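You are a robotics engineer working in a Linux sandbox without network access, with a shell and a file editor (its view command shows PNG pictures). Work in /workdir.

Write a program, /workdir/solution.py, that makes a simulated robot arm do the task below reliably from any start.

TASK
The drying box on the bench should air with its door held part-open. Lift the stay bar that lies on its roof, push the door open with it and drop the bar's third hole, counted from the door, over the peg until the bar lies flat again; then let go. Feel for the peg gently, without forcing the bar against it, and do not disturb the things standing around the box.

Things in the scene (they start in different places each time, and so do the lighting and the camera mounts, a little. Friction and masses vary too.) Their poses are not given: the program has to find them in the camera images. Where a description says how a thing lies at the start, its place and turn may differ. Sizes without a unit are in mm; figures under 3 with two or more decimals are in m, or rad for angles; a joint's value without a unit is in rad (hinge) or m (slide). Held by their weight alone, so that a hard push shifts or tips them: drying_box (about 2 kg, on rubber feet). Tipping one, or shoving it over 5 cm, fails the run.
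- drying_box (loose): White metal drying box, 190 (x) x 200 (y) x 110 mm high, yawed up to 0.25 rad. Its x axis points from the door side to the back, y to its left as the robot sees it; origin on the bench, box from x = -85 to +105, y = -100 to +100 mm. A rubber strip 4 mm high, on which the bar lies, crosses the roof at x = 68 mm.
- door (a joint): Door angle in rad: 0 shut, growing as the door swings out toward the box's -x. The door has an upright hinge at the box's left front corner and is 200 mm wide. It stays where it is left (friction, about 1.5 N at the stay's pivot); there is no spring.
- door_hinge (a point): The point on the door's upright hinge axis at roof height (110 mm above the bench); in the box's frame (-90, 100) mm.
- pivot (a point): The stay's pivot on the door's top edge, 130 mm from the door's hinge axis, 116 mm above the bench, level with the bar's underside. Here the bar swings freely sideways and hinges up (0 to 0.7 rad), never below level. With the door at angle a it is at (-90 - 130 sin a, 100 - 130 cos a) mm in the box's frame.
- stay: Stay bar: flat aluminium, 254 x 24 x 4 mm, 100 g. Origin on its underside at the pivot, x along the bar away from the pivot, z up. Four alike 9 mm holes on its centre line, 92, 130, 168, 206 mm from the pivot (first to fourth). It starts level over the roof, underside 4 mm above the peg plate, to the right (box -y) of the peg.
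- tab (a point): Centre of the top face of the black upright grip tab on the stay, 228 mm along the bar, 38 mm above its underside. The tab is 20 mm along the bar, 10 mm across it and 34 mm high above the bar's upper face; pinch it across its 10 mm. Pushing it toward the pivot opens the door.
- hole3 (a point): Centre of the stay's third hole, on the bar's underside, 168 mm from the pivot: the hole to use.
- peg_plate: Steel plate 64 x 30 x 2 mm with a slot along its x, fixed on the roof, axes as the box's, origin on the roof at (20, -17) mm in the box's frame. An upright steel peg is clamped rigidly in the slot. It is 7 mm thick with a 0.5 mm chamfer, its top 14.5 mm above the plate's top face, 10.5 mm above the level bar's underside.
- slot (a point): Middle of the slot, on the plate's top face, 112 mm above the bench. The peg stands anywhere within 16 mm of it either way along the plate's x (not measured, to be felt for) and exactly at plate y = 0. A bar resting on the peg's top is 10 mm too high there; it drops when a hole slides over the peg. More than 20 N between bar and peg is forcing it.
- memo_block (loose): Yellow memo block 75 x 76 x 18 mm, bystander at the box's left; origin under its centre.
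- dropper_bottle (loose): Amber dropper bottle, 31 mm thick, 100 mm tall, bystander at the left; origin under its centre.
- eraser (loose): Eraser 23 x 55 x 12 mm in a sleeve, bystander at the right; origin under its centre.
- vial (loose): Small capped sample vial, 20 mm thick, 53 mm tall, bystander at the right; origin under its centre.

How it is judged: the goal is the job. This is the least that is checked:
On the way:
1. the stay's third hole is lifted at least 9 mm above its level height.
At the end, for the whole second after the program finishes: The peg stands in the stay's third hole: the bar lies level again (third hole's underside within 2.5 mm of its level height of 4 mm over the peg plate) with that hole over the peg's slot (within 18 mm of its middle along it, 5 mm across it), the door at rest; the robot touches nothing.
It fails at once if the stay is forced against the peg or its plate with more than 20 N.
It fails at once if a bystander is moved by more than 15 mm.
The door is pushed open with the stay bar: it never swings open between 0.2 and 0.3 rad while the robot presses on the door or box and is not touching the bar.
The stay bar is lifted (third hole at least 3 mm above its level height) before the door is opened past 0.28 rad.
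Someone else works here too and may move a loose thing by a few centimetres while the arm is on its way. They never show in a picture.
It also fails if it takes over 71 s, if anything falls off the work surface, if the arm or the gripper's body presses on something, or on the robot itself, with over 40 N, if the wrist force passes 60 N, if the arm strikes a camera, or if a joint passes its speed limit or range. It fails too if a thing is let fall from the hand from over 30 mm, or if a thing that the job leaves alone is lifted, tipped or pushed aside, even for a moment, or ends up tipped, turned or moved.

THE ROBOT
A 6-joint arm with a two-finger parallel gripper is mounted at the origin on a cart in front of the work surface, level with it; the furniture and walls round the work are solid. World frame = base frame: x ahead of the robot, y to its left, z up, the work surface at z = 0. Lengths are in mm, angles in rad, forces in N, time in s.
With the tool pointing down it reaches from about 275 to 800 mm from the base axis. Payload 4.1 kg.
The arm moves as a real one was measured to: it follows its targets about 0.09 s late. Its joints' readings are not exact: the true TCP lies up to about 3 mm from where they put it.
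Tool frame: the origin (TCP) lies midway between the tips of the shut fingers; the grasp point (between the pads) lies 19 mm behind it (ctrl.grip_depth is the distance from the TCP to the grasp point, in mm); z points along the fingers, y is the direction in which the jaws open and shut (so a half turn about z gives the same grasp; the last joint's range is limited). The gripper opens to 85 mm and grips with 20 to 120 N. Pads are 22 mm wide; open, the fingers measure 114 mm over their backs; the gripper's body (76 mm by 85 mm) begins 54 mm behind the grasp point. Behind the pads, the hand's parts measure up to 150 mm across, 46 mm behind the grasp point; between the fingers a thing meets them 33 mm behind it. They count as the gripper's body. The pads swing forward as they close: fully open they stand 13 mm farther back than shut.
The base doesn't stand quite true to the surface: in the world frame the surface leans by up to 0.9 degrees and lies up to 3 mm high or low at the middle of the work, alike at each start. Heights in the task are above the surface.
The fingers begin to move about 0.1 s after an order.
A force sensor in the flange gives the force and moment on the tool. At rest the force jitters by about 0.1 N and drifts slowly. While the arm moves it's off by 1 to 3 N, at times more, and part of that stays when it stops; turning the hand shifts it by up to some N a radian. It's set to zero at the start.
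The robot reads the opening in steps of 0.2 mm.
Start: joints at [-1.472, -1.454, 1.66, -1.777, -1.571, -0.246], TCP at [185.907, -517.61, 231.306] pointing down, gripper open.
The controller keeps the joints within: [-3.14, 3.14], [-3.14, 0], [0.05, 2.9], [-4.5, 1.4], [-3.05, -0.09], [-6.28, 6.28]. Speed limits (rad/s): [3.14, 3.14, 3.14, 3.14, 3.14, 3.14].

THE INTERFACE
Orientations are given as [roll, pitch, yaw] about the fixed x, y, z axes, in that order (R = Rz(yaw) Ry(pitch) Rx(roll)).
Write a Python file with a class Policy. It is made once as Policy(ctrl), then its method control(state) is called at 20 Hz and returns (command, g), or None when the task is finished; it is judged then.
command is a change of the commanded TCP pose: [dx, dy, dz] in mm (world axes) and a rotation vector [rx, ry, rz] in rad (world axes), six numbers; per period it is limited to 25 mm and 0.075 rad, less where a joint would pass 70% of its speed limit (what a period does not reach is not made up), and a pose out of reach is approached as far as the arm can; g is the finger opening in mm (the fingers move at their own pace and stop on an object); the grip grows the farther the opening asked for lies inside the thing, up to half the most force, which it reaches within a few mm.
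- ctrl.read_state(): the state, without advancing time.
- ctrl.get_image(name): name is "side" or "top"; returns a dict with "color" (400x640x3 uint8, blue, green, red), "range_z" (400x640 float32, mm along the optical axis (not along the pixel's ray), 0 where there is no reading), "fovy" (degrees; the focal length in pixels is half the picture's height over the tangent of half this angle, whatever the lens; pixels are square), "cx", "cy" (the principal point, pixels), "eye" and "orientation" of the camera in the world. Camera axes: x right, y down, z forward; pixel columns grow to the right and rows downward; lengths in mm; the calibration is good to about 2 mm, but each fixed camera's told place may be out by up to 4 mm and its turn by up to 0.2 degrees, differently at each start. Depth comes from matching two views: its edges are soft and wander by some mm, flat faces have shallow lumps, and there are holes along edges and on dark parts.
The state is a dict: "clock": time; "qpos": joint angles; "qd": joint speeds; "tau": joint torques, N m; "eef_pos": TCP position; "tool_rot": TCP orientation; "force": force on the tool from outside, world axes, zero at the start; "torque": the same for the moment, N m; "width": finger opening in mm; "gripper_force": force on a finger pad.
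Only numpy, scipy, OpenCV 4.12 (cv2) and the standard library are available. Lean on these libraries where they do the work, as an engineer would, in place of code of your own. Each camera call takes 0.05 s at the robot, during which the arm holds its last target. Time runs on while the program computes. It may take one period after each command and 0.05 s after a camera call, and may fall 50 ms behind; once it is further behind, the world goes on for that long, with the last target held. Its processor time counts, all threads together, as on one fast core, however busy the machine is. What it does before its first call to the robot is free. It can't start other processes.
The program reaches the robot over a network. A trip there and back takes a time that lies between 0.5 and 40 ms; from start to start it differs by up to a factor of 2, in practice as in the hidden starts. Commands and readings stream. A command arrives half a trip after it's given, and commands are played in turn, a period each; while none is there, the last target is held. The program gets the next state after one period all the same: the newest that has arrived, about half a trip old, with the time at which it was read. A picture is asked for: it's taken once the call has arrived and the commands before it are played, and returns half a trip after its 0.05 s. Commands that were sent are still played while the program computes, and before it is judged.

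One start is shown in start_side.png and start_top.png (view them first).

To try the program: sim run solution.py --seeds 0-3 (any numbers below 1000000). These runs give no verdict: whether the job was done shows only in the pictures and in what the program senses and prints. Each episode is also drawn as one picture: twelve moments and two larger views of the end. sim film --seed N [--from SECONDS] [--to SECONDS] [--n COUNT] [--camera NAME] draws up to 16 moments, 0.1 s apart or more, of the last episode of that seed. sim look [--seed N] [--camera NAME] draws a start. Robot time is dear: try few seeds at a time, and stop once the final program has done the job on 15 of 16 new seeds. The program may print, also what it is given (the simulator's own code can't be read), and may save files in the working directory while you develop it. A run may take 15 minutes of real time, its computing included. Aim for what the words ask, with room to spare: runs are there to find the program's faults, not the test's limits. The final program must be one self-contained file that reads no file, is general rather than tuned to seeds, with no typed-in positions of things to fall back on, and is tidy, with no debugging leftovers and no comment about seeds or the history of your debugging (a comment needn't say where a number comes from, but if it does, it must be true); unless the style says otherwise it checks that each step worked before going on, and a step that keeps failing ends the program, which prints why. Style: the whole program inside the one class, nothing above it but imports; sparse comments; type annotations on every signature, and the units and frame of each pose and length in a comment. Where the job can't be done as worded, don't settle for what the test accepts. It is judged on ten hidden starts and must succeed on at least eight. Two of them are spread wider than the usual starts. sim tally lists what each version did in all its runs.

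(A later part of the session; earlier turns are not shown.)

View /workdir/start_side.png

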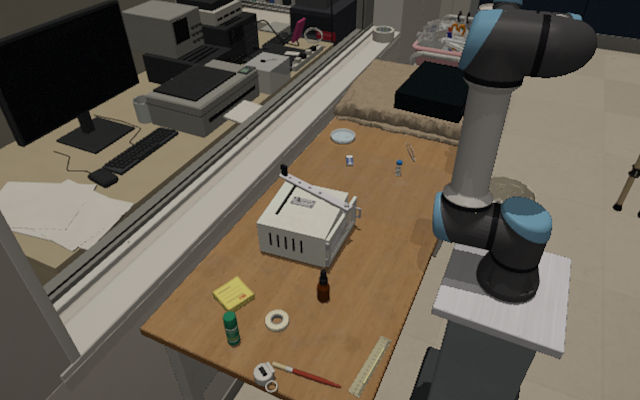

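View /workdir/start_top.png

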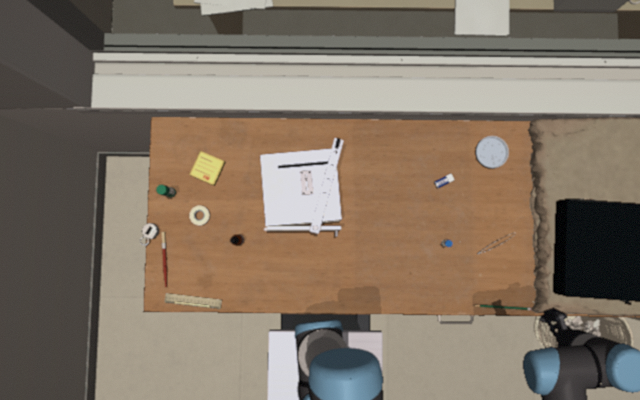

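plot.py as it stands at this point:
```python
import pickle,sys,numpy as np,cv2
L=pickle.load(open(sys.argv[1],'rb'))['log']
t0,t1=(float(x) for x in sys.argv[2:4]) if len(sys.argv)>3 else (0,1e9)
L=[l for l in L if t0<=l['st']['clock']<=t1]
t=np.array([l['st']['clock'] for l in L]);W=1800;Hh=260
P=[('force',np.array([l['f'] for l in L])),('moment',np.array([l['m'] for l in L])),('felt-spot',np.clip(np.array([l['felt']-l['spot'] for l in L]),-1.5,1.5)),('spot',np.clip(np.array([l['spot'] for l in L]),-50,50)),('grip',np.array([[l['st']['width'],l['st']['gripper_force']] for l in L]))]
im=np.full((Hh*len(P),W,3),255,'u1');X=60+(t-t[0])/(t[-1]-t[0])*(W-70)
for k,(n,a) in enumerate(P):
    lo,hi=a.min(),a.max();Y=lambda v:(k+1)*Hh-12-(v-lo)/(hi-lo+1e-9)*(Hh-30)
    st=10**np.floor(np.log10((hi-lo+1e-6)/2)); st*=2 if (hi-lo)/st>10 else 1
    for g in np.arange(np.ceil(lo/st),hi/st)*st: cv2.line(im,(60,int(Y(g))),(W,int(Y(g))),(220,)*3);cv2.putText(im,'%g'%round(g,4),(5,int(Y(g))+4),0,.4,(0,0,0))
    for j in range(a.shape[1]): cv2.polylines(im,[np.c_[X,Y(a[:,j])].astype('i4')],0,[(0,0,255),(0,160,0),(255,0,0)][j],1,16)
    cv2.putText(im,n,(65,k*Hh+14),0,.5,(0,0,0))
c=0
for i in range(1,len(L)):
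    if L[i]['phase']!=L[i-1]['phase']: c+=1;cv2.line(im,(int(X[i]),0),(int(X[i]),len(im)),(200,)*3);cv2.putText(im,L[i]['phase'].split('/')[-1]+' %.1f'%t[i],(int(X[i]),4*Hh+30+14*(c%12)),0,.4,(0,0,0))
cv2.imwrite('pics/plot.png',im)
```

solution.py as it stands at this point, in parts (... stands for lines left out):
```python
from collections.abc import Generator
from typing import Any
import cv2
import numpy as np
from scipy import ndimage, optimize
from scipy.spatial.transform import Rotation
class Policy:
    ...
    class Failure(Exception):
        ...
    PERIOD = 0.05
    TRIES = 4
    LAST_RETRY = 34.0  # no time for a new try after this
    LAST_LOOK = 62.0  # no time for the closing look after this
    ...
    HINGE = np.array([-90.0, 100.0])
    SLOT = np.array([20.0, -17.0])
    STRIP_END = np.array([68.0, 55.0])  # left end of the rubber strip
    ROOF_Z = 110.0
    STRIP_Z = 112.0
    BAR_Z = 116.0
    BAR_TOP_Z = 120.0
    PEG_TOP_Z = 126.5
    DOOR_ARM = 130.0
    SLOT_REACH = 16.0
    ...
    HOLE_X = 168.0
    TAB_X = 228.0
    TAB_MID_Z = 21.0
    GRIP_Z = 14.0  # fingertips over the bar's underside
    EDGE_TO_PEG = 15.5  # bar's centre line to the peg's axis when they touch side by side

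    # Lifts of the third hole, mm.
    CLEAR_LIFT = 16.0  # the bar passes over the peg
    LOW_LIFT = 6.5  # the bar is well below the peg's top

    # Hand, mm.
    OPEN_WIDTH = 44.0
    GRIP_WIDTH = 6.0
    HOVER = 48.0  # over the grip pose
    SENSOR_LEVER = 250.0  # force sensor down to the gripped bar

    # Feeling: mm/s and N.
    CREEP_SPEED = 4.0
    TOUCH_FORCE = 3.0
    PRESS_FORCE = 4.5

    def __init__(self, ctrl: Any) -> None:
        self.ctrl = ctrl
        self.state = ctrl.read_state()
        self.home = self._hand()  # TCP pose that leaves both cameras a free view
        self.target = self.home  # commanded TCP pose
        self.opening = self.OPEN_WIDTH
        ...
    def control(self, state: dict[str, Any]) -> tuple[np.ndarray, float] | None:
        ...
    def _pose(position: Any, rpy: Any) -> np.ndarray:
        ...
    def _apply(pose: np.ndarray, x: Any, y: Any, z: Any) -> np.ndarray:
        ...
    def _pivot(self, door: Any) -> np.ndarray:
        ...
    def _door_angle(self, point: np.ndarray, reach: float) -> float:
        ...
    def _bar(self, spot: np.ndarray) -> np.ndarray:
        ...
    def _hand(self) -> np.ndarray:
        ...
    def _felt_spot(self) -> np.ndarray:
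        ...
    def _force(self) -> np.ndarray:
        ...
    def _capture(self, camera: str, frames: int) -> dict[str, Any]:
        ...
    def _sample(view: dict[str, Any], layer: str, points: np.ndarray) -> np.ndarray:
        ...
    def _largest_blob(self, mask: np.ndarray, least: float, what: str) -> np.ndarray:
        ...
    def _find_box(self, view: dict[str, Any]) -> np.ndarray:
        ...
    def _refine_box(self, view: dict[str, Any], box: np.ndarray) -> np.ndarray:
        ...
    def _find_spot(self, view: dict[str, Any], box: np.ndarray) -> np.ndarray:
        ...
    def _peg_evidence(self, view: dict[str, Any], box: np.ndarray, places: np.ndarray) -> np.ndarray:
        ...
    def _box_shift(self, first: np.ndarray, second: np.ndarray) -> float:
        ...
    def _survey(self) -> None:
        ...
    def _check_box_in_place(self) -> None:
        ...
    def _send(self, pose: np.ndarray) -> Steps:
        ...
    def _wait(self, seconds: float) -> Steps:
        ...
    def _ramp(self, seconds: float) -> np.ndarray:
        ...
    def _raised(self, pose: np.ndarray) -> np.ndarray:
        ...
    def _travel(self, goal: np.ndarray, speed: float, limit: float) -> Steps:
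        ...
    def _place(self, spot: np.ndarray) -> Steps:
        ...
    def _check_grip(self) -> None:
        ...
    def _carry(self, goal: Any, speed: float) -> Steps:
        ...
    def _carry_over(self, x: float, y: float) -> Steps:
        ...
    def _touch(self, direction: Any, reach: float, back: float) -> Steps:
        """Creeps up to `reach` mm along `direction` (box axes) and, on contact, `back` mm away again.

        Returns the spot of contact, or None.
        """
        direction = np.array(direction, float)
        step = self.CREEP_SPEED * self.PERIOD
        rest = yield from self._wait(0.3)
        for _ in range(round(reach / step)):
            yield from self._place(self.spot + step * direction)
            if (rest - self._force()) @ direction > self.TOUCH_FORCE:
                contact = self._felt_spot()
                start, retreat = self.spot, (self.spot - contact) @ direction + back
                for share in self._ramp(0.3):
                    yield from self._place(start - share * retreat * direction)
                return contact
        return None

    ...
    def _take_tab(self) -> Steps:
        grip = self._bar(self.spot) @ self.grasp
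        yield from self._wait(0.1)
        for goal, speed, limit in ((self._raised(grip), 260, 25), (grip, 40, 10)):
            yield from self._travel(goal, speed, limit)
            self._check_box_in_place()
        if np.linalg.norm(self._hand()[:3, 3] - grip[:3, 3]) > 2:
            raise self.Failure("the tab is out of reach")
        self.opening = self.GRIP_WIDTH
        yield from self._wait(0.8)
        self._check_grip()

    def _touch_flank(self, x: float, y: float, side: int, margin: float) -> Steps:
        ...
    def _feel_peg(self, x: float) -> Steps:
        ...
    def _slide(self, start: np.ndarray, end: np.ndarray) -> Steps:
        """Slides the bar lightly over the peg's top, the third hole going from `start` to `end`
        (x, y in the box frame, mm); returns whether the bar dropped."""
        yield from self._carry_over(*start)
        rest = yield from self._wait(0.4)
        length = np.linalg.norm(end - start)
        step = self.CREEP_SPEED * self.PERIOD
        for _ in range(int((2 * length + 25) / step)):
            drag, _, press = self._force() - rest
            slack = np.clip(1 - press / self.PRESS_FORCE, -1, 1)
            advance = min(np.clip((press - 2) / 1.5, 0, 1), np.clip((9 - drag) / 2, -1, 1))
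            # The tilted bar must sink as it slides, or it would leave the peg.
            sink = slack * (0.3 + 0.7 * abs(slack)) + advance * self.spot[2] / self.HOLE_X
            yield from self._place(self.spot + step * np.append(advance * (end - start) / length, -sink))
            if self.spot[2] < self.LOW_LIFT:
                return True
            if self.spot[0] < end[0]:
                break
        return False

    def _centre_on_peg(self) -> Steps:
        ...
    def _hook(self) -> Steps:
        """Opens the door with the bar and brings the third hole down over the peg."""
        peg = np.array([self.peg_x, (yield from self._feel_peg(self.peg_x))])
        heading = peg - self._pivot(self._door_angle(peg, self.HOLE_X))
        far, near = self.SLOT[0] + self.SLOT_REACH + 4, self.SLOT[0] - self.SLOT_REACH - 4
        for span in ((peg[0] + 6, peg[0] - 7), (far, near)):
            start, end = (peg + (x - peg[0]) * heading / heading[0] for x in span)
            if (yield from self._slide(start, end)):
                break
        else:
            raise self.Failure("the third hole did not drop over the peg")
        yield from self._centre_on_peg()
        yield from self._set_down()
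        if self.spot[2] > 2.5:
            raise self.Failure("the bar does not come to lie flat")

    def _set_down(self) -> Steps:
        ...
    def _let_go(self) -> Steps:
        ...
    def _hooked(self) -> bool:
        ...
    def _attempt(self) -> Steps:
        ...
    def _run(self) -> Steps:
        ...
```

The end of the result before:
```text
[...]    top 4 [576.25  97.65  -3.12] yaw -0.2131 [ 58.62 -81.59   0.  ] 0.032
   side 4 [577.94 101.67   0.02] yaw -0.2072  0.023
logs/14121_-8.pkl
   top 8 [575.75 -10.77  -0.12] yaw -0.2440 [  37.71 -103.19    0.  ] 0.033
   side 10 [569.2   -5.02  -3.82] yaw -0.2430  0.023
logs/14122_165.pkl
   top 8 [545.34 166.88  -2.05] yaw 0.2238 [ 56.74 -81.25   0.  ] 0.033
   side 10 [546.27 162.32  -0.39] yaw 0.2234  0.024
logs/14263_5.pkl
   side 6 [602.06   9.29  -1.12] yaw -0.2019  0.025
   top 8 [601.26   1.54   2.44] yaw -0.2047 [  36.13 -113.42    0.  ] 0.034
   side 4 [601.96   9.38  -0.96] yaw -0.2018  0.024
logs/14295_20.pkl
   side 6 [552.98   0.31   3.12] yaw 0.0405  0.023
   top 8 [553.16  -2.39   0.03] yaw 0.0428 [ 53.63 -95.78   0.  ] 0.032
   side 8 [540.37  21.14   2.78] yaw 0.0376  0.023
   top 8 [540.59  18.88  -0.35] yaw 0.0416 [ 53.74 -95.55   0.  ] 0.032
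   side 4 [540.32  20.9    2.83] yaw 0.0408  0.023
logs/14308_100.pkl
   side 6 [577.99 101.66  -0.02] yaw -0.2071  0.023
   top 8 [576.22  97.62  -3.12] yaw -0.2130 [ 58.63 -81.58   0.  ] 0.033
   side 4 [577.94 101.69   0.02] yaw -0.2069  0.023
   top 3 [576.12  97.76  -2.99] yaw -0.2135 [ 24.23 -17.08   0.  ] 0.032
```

```bash
cd /workdir; sed -i 's/OPEN_WIDTH = 44.0/OPEN_WIDTH = 85.0/; s/self._wait(0.8)/self._wait(1.1)/' solution.py; cat solution.py wrap.txt > dev.py; sim run dev.py --seeds 2,3,5,6
```

```text
seed 2: stopped at 52.69 s: the program stopped with an error, or used up its computing time (52.69 s, 0.12 s of it while the program computed)
  peaks (forces smoothed over 0.04 s; joint_speed as a share of its limit): {'wrist_N': 6.88, 'joint_speed': 0.31}; upsets: ['drying_box was moved 19 mm at 8.7 s']
  printed:
    Traceback (most recent call last):
      File "/workdir/dev.py", line 521, in control
        fn='logs/%.0f_%.0f.pkl'%(_tm.time()%1e5,s.box[1,3]); print(fn,'box',s.box[:3,3]); _pk.dump(dict(log=s.log,ims=s.cc.ims),open(fn,'wb'))
                                                                                          ~~~~~~~~^^^^^^^^^^^^^^^^^^^^^^^^^^^^^^^^^^^^^^^^^^^^
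    OSError: [Errno 27] File too large
    shift 7.9 survey [601.66   5.41   0.66] yaw -0.20 [  36.13 -113.42    0.  ] 27.0 cams 7.8
    shift 0.3 shift 0.3 touch [0, 0, -1] None t=13.0
    Looking again: the tab is not between the fingers.
    shift 7.0 survey [618.27  -3.91   0.97] yaw -0.20 [ 32.1  -67.27   0.  ] 27.0 cams 6.9
    shift 0.0 shift 0.0 shift 1.0 touch [0, 0, -1] None t=28.5
    touch [0, 1, 0] [ 27.06 -35.06   6.4 ] t=30.9
    touch [0, 0, -1] None t=35.2
    touch [0, -1, 0] [26.98 -4.31  6.38] t=36.6
    slide (array([ 33.  , -19.69]), array([ 20.  , -19.68])) True [ 23.7  -19.68   6.42] t=43.0
    touch [0, 1, 0] [ 23.52 -18.72   6.28] t=44.1
    touch [0, -1, 0] [ 23.37 -21.31   6.23] t=45.1
    touch [0, 0, -1] None t=47.2
    shift 7.0 survey [618.25  -3.8    0.97] yaw -0.20 [ 24.1  -17.71   0.  ] 27.0 cams 7.0
    Done: the peg stands in the third hole.
    logs/14497_-4.pkl box [618.25  -3.8    0.97]
seed 3: stopped at 45.28 s: the program stopped with an error, or used up its computing time (45.28 s, 0.06 s of it while the program computed)
  peaks (forces smoothed over 0.04 s; joint_speed as a share of its limit): {'wrist_N': 6.47, 'joint_speed': 0.34}; upsets: ['drying_box was moved 25 mm at 2.9 s']
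  printed:
    Traceback (most recent call last):
      File "/workdir/dev.py", line 521, in control
        fn='logs/%.0f_%.0f.pkl'%(_tm.time()%1e5,s.box[1,3]); print(fn,'box',s.box[:3,3]); _pk.dump(dict(log=s.log,ims=s.cc.ims),open(fn,'wb'))
                                                                                          ~~~~~~~~^^^^^^^^^^^^^^^^^^^^^^^^^^^^^^^^^^^^^^^^^^^^
    OSError: [Errno 27] File too large
    shift 3.1 survey [553.07  -1.04   1.58] yaw 0.04 [ 53.63 -95.78   0.  ] 9.0 cams 2.7
    shift 24.5 Looking again: the box has been moved.
    shift 2.8 survey [540.5   19.98   1.19] yaw 0.04 [ 53.64 -95.53   0.  ] 9.0 cams 2.2
    shift 0.6 shift 0.6 shift 1.2 touch [0, 0, -1] None t=20.8
    touch [0, 1, 0] [  9.22 -30.36   6.51] t=24.3
    touch [0, 0, -1] None t=28.6
    touch [0, -1, 0] [ 9.19 -0.63  6.47] t=30.4
    slide (array([ 15.  , -15.69]), array([  2.  , -15.28])) True [ 10.96 -15.56   6.38] t=35.6
    touch [0, 1, 0] [ 11.02 -14.27   6.42] t=36.6
    touch [0, -1, 0] [ 10.86 -16.86   6.26] t=37.7
    touch [0, 0, -1] None t=39.8
    shift 2.9 survey [540.49  20.01   1.17] yaw 0.04 [  7.51 -16.62   0.  ] 9.0 cams 2.3
    Done: the peg stands in the third hole.
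    logs/14491_20.pkl box [540.49  20.01   1.17]
seed 5: ran (37.93 s, 0.23 s of it while the program computed)
  peaks (forces smoothed over 0.04 s; joint_speed as a share of its limit): {'wrist_N': 5.43, 'joint_speed': 0.31}
  printed:
    shift 3.2 survey [586.83 -78.63   1.73] yaw -0.11 [ 52.69 -96.26   0.  ] 6.0 cams 3.2
    shift 0.2 shift 0.3 shift 0.5 touch [0, 0, -1] None t=12.4
    touch [0, 1, 0] [  6.06 -32.59   6.44] t=15.4
    touch [0, 0, -1] None t=19.6
    touch [0, -1, 0] [ 6.   -3.05  6.37] t=21.4
    slide (array([ 12.  , -18.15]), array([ -1.  , -17.43])) True [  6.6  -17.85   6.43] t=27.0
    touch [0, 1, 0] [  6.49 -16.54   6.39] t=28.1
    touch [0, -1, 0] [  6.34 -19.22   6.25] t=29.2
    touch [0, 0, -1] None t=31.3
    shift 3.2 survey [586.84 -78.64   1.74] yaw -0.11 [  6.43 -16.76   0.  ] 6.0 cams 3.2
    Done: the peg stands in the third hole.
    logs/14487_-79.pkl box [586.84 -78.64   1.74]
seed 6: ran (39.18 s, 0.14 s of it while the program computed)
  peaks (forces smoothed over 0.04 s; joint_speed as a share of its limit): {'wrist_N': 5.26, 'joint_speed': 0.35}
  printed:
    shift 5.5 survey [532.36  78.31   1.28] yaw -0.06 [ 48.09 -93.01   0.  ] 36.0 cams 4.6
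    shift 0.3 shift 0.1 shift 0.9 touch [0, 0, -1] None t=12.2
    touch [0, 1, 0] [ 36.14 -31.94   6.44] t=15.3
    touch [0, 0, -1] None t=19.6
    touch [0, -1, 0] [36.07 -2.26  6.41] t=21.4
    slide (array([ 42.  , -16.89]), array([ 29.  , -17.35])) True [ 36.73 -17.07   6.4 ] t=27.9
    touch [0, 1, 0] [ 36.72 -15.83   6.35] t=28.9
    touch [0, -1, 0] [ 36.58 -18.65   6.31] t=30.1
    touch [0, 0, -1] None t=32.2
    shift 5.4 survey [532.38  78.33   1.28] yaw -0.06 [ 36.96 -17.02   0.  ] 36.0 cams 4.5
    Done: the peg stands in the third hole.
    logs/14489_78.pkl box [532.38  78.33   1.28]
seed 2 drawn, picture: /workdir/pics/film_15_2.png
seed 3 drawn, picture: /workdir/pics/film_15_3.png
seed 5 drawn, picture: /workdir/pics/film_15_5.png
seed 6 drawn, picture: /workdir/pics/film_15_6.png
4 run
```

View /workdir/pics/film_15_3.png

```bash
cd /workdir; rm logs/14497* logs/14491*; python3 - <<'E'
w=open('wrap.txt').read()
w=w.replace("s.ims.append((n,i)); return i","s.ims=s.ims+[(n,i)] if [x[0] for x in s.ims[-2:]]!=[n,n] else s.ims; return i")
open('wrap.txt','w').write(w)
E
python3 plot.py logs/14489_78.pkl 5 36
```

View /workdir/pics/plot.png

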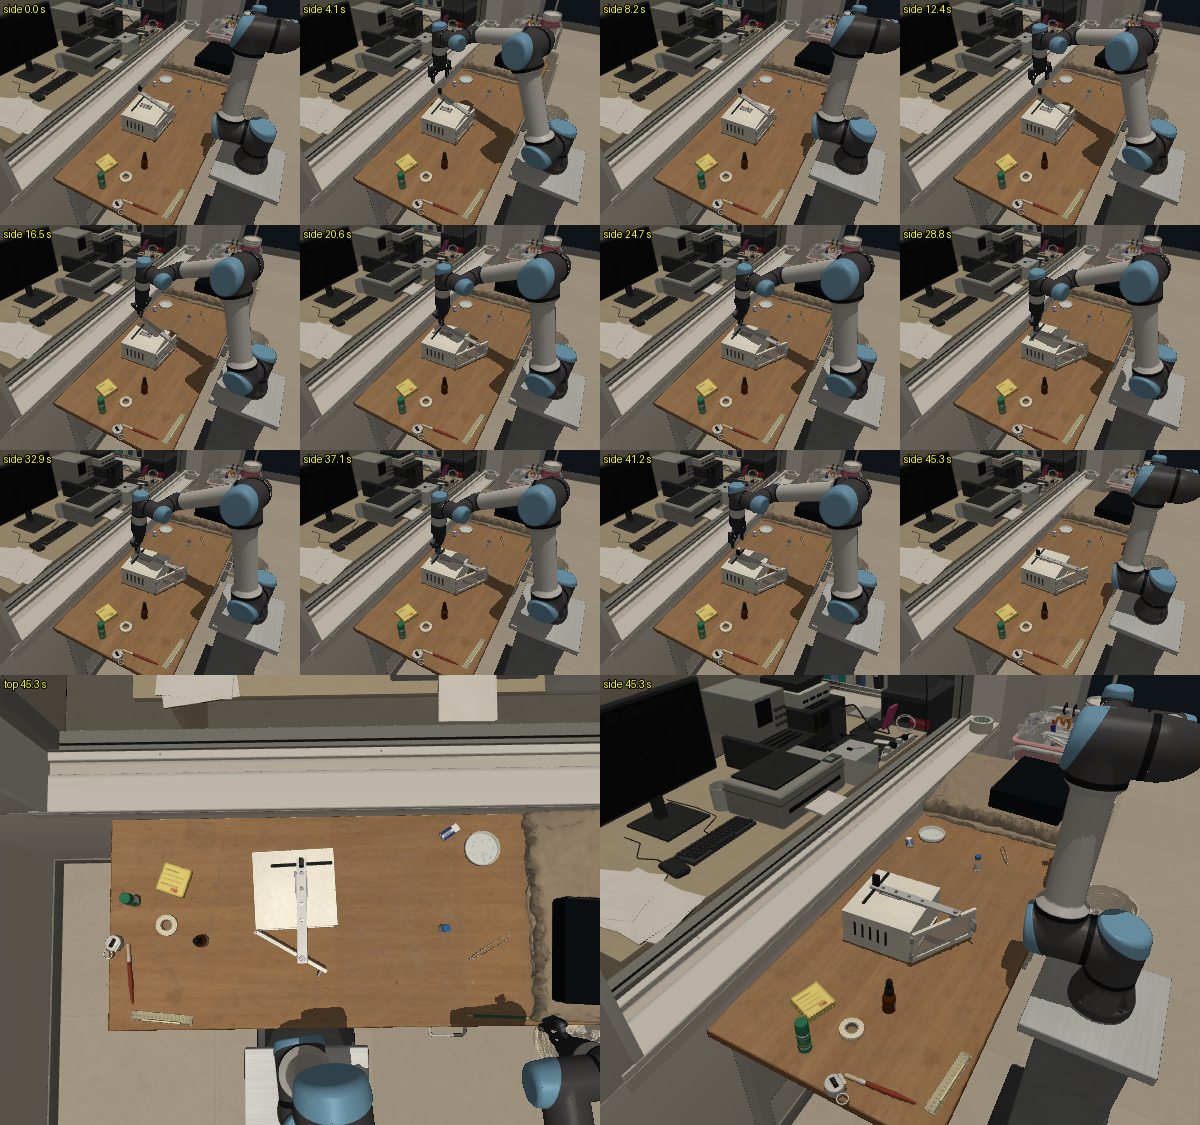

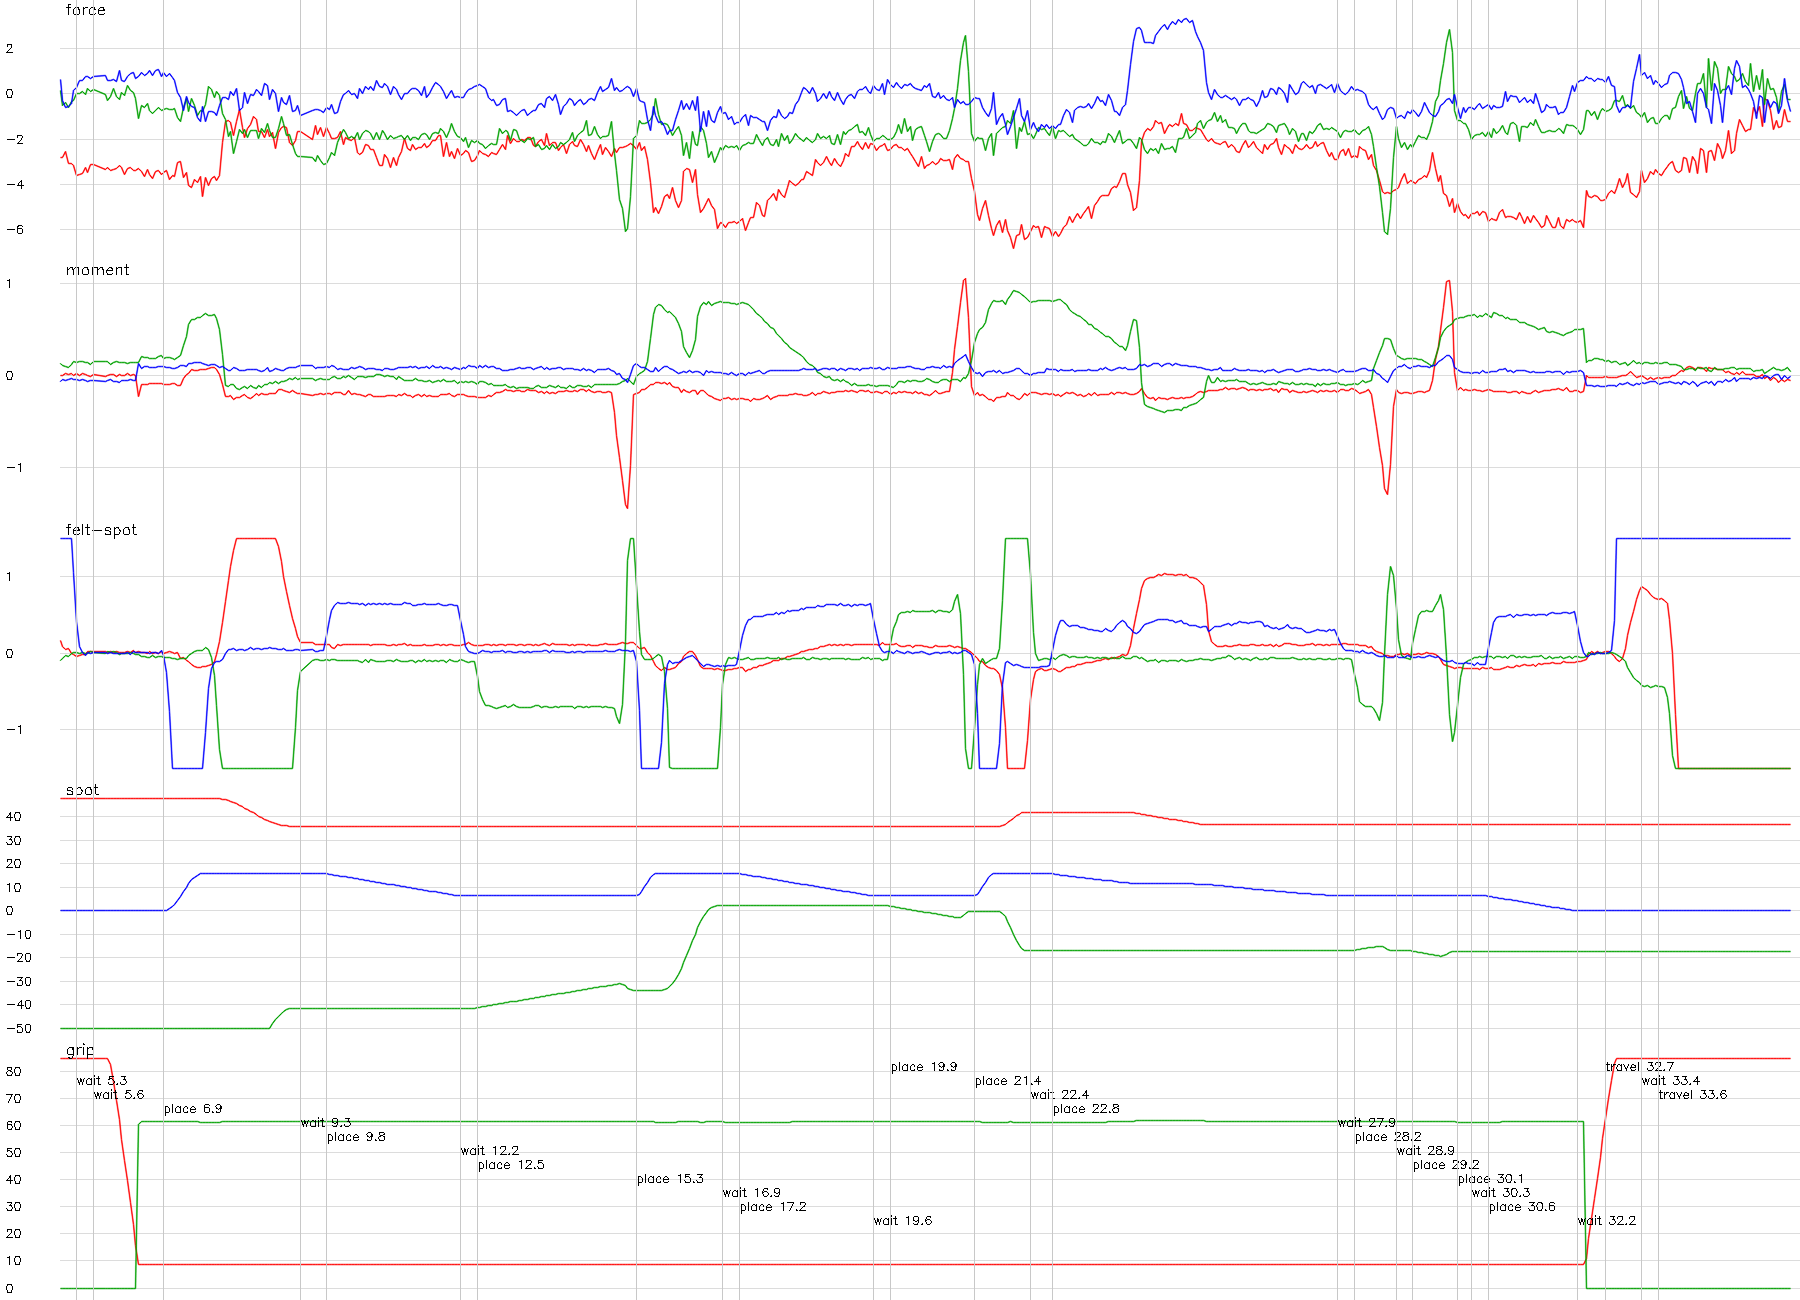

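```bash
cd /workdir; python3 - <<'E'
s=open('solution.py').read()
s=s.replace("    TOUCH_FORCE = 3.0\n    PRESS_FORCE = 4.5\n","    SIDE_FORCE = 3.0\n    DOWN_FORCE = 4.0  # over 1 N of a downward reading can be the door's friction\n    SLIDE_FORCE = 5.3\n    DRAG_LIMIT = 11.0\n")
s=s.replace("PRESS_FORCE","SLIDE_FORCE").replace("(press - 2) / 1.5","(press - 2.8) / 1.5").replace("(9 - drag)","(self.DRAG_LIMIT - drag)")
s=s.replace("        rest = yield from self._wait(0.3)\n        for _ in range(round(reach","        threshold = self.DOWN_FORCE if direction[2] else self.SIDE_FORCE\n        rest = yield from self._wait(0.3)\n        for _ in range(round(reach").replace("self.TOUCH_FORCE","threshold")
s=s.replace("(peg[0] + 6, peg[0] - 7)","(peg[0] + 7, peg[0] - 8)")
open('solution.py','w').write(s)
E
cat solution.py wrap.txt > fa.py; cat >> fa.py <<'E'
    def _hook(s):
        s.peg_x += 22 if s.peg_x<20 else -22
        print('FAULT peg_x',s.peg_x)
        yield from super()._hook()
E
cat solution.py wrap.txt > fb.py; cat >> fb.py <<'E'
    n=0
    def _hook(s):
        s.n+=1
        if s.n==1:
            yield from s._carry_over(s.peg_x+14,-19); raise s.Failure('FAULT left on peg top')
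        yield from super()._hook()
E
cat solution.py wrap.txt > fc.py; cat >> fc.py <<'E'
    def _touch_flank(s,x,y,side,m):
        return (yield from super()._touch_flank(x,y+(14 if side<0 else 0),side,m))
E
sim run fa.py --seeds 7; sim run fb.py --seeds 8; sim run fc.py --seeds 9
```

```text
seed 7: ran (66.72 s, 0.12 s of it while the program computed)
  peaks (forces smoothed over 0.04 s; joint_speed as a share of its limit): {'wrist_N': 5.81, 'joint_speed': 0.34}
  printed:
    shift 2.8 survey [559.5   58.17   1.45] yaw -0.14 [  26.09 -121.49    0.  ] 17.0 cams 2.3
    shift 0.1 shift 0.1 FAULT peg_x 39.0
    shift 0.9 touch [0, 0, -1] None t=13.1
    touch [0, 1, 0] [ 39.11 -33.59   6.43] t=15.8
    touch [0, 0, -1] [39.02  0.27 12.47] t=18.9
    touch [0, 0, -1] None t=22.2
    touch [0, -1, 0] [39.    1.67  6.38] t=25.1
    touch [0, 0, -1] None t=27.0
    Looking again: the two touches do not fit the peg.
    shift 2.7 survey [559.53  58.44   1.51] yaw -0.14 [39.81  4.34  0.  ] 39.0 cams 2.1
    shift 0.8 shift 1.6 FAULT peg_x 17.0
    shift 1.0 touch [0, 0, -1] None t=44.3
    touch [0, 1, 0] [ 17.1  -32.86   6.43] t=47.3
    touch [0, 0, -1] None t=51.5
    touch [0, -1, 0] [17.   -2.72  6.41] t=53.2
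    slide (array([ 24.  , -17.91]), array([  9.  , -17.65])) True [ 15.27 -17.76   6.49] t=59.6
    touch [0, 1, 0] [ 15.17 -16.61   6.43] t=60.7
    touch [0, -1, 0] [ 15.   -19.36   6.37] t=61.8
    touch [0, 0, -1] None t=63.9
    Done: the peg stands in the third hole.
    logs/14605_58.pkl box [559.53  58.44   1.51]
seed 7 drawn, picture: /workdir/pics/film_16_7.png
1 run
seed 8: ran (25.8 s)
  peaks (forces smoothed over 0.04 s; joint_speed as a share of its limit): {'wrist_N': 8.57, 'joint_speed': 0.33}; upsets: ['drying_box was moved 16 mm at 9.5 s']
  printed:
    shift 1.9 survey [533.51  -0.43   3.48] yaw 0.14 [ 53.14 -95.65   0.  ] 33.0 cams 2.0
    shift 0.1 shift 0.1 touch [0, 0, -1] [ 47.61 -26.99   2.33] t=13.7
    Looking again: the tab is not between the fingers.
    Looking again: the box's roof is not in the picture.
    Looking again: the box's roof is not in the picture.
    Stopped: the box's roof is not in the picture.
    logs/14663_-0.pkl box [533.51  -0.43   3.48]
seed 8 drawn, picture: /workdir/pics/film_17_8.png
1 run
seed 9: ran (58.18 s, 0.14 s of it while the program computed)
  peaks (forces smoothed over 0.04 s; joint_speed as a share of its limit): {'wrist_N': 8.69, 'joint_speed': 0.34}; upsets: ['drying_box was moved 22 mm at 8.8 s']
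  printed:
    shift 3.6 survey [559.41  59.72  -4.37] yaw 0.14 [ 41.  -92.9   0. ] 28.0 cams 2.9
    shift 1.0 shift 0.7 touch [0, 0, -1] None t=13.1
    Looking again: the tab is not between the fingers.
    shift 3.3 survey [540.31  48.98  -4.46] yaw 0.14 [ 27.97 -89.71   0.  ] 28.0 cams 3.3
    shift 0.9 shift 1.3 shift 0.4 touch [0, 0, -1] [ 28.12 -27.71  11.74] t=29.1
    shift 1.3 touch [0, 0, -1] None t=32.5
    touch [0, 1, 0] [ 28.05 -33.07   6.46] t=34.4
    touch [0, 0, -1] None t=38.6
    touch [0, -1, 0] [28.02 -2.7   6.38] t=40.2
    slide (array([ 35.  , -17.79]), array([ 20.  , -17.98])) True [ 27.59 -17.89   6.4 ] t=47.0
    touch [0, 1, 0] [ 27.42 -16.83   6.37] t=48.1
    touch [0, -1, 0] [ 27.3  -19.3    6.22] t=49.1
    touch [0, 0, -1] None t=51.2
    shift 3.4 survey [540.36  48.98  -4.52] yaw 0.14 [ 28.64 -16.84   0.  ] 28.0 cams 3.2
    Done: the peg stands in the third hole.
    logs/14738_49.pkl box [540.36  48.98  -4.52]
seed 9 drawn, picture: /workdir/pics/film_18_9.png
1 run
```

View /workdir/pics/film_17_8.png

```bash
cd /workdir; python3 plot.py logs/14663_-0.pkl 6 16; cp pics/plot.png pics/plot2.png; python3 plot.py logs/14738_49.pkl 6 16; python3 - <<'E'
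import pickle,numpy as np,cv2
from solution import Policy
d=pickle.load(open('logs/14663_-0.pkl','rb'))
class C:
    def read_state(s): return d['log'][0]['st']
    def get_image(s,n): return s.im
c=C();p=Policy(c);r=[]
for k in (0,2,-1):
    n,c.im=d['ims'][k]; v=p._capture(n,1)
    x,y=np.mgrid[850:300:-2.,450:-450:-2.];g=p._apply(v['bench'],x,y,112.)
    h=p._sample(v,'height',g)
    r.append(np.vstack([cv2.cvtColor(p._sample(v,'grey',g).astype('u1'),cv2.COLOR_GRAY2BGR),cv2.applyColorMap(np.clip((h-90)*6,0,255).astype('u1'),cv2.COLORMAP_TURBO)]))
cv2.imwrite('pics/o.png',np.hstack(r));print([x[0] for x in d['ims']])
E
```

View /workdir/pics/o.png

View /workdir/pics/plot2.png

View /workdir/pics/plot.png

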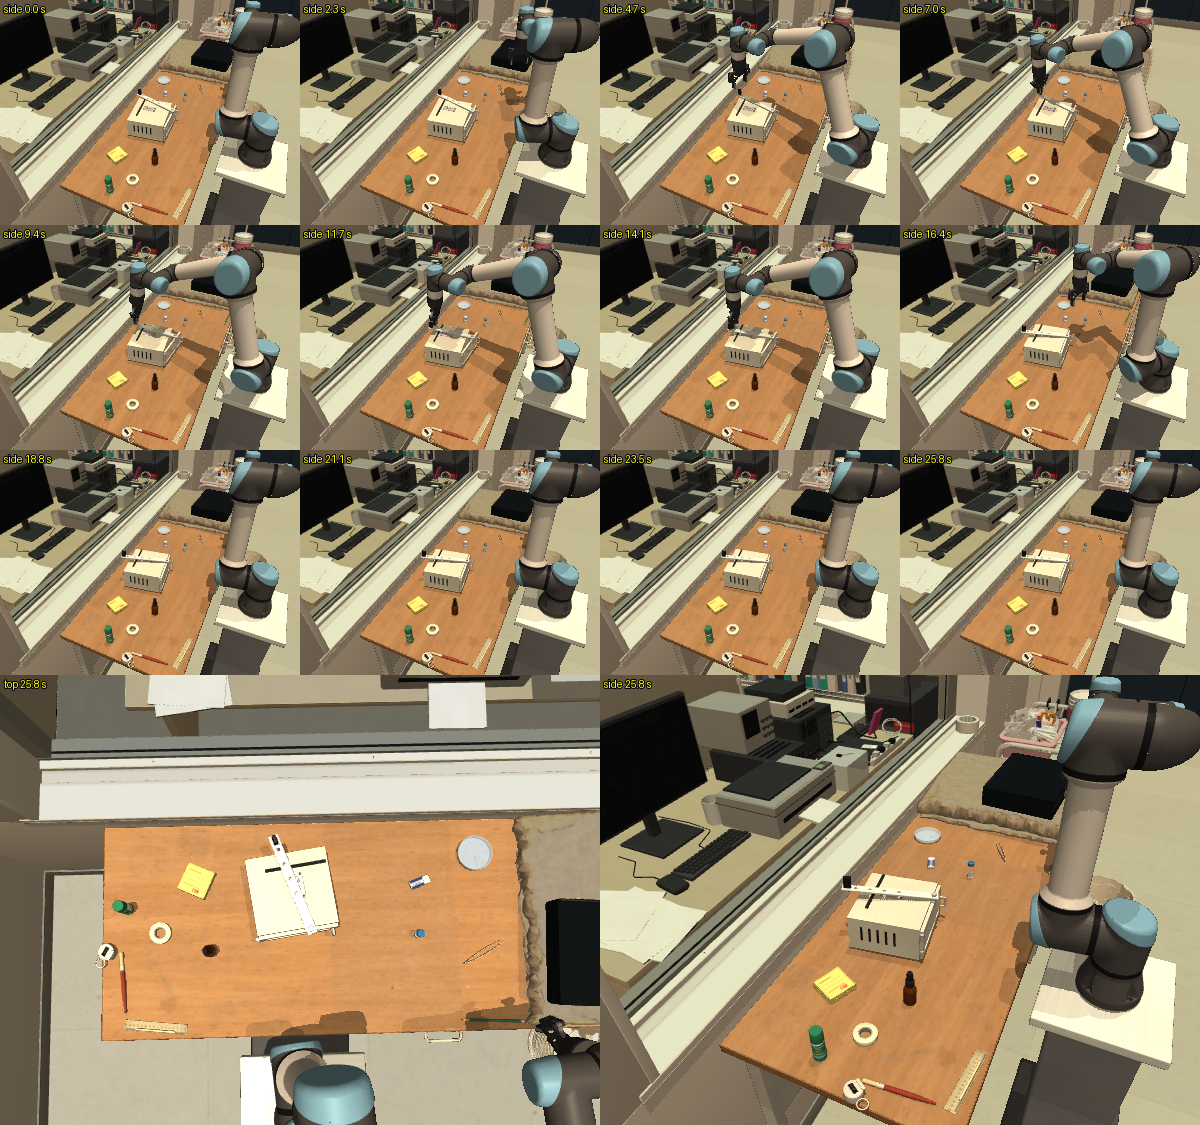

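```text
['side', 'side', 'top', 'top', 'side', 'side', 'top', 'top', 'side', 'side', 'top', 'top', 'side', 'side', 'top', 'top']
```

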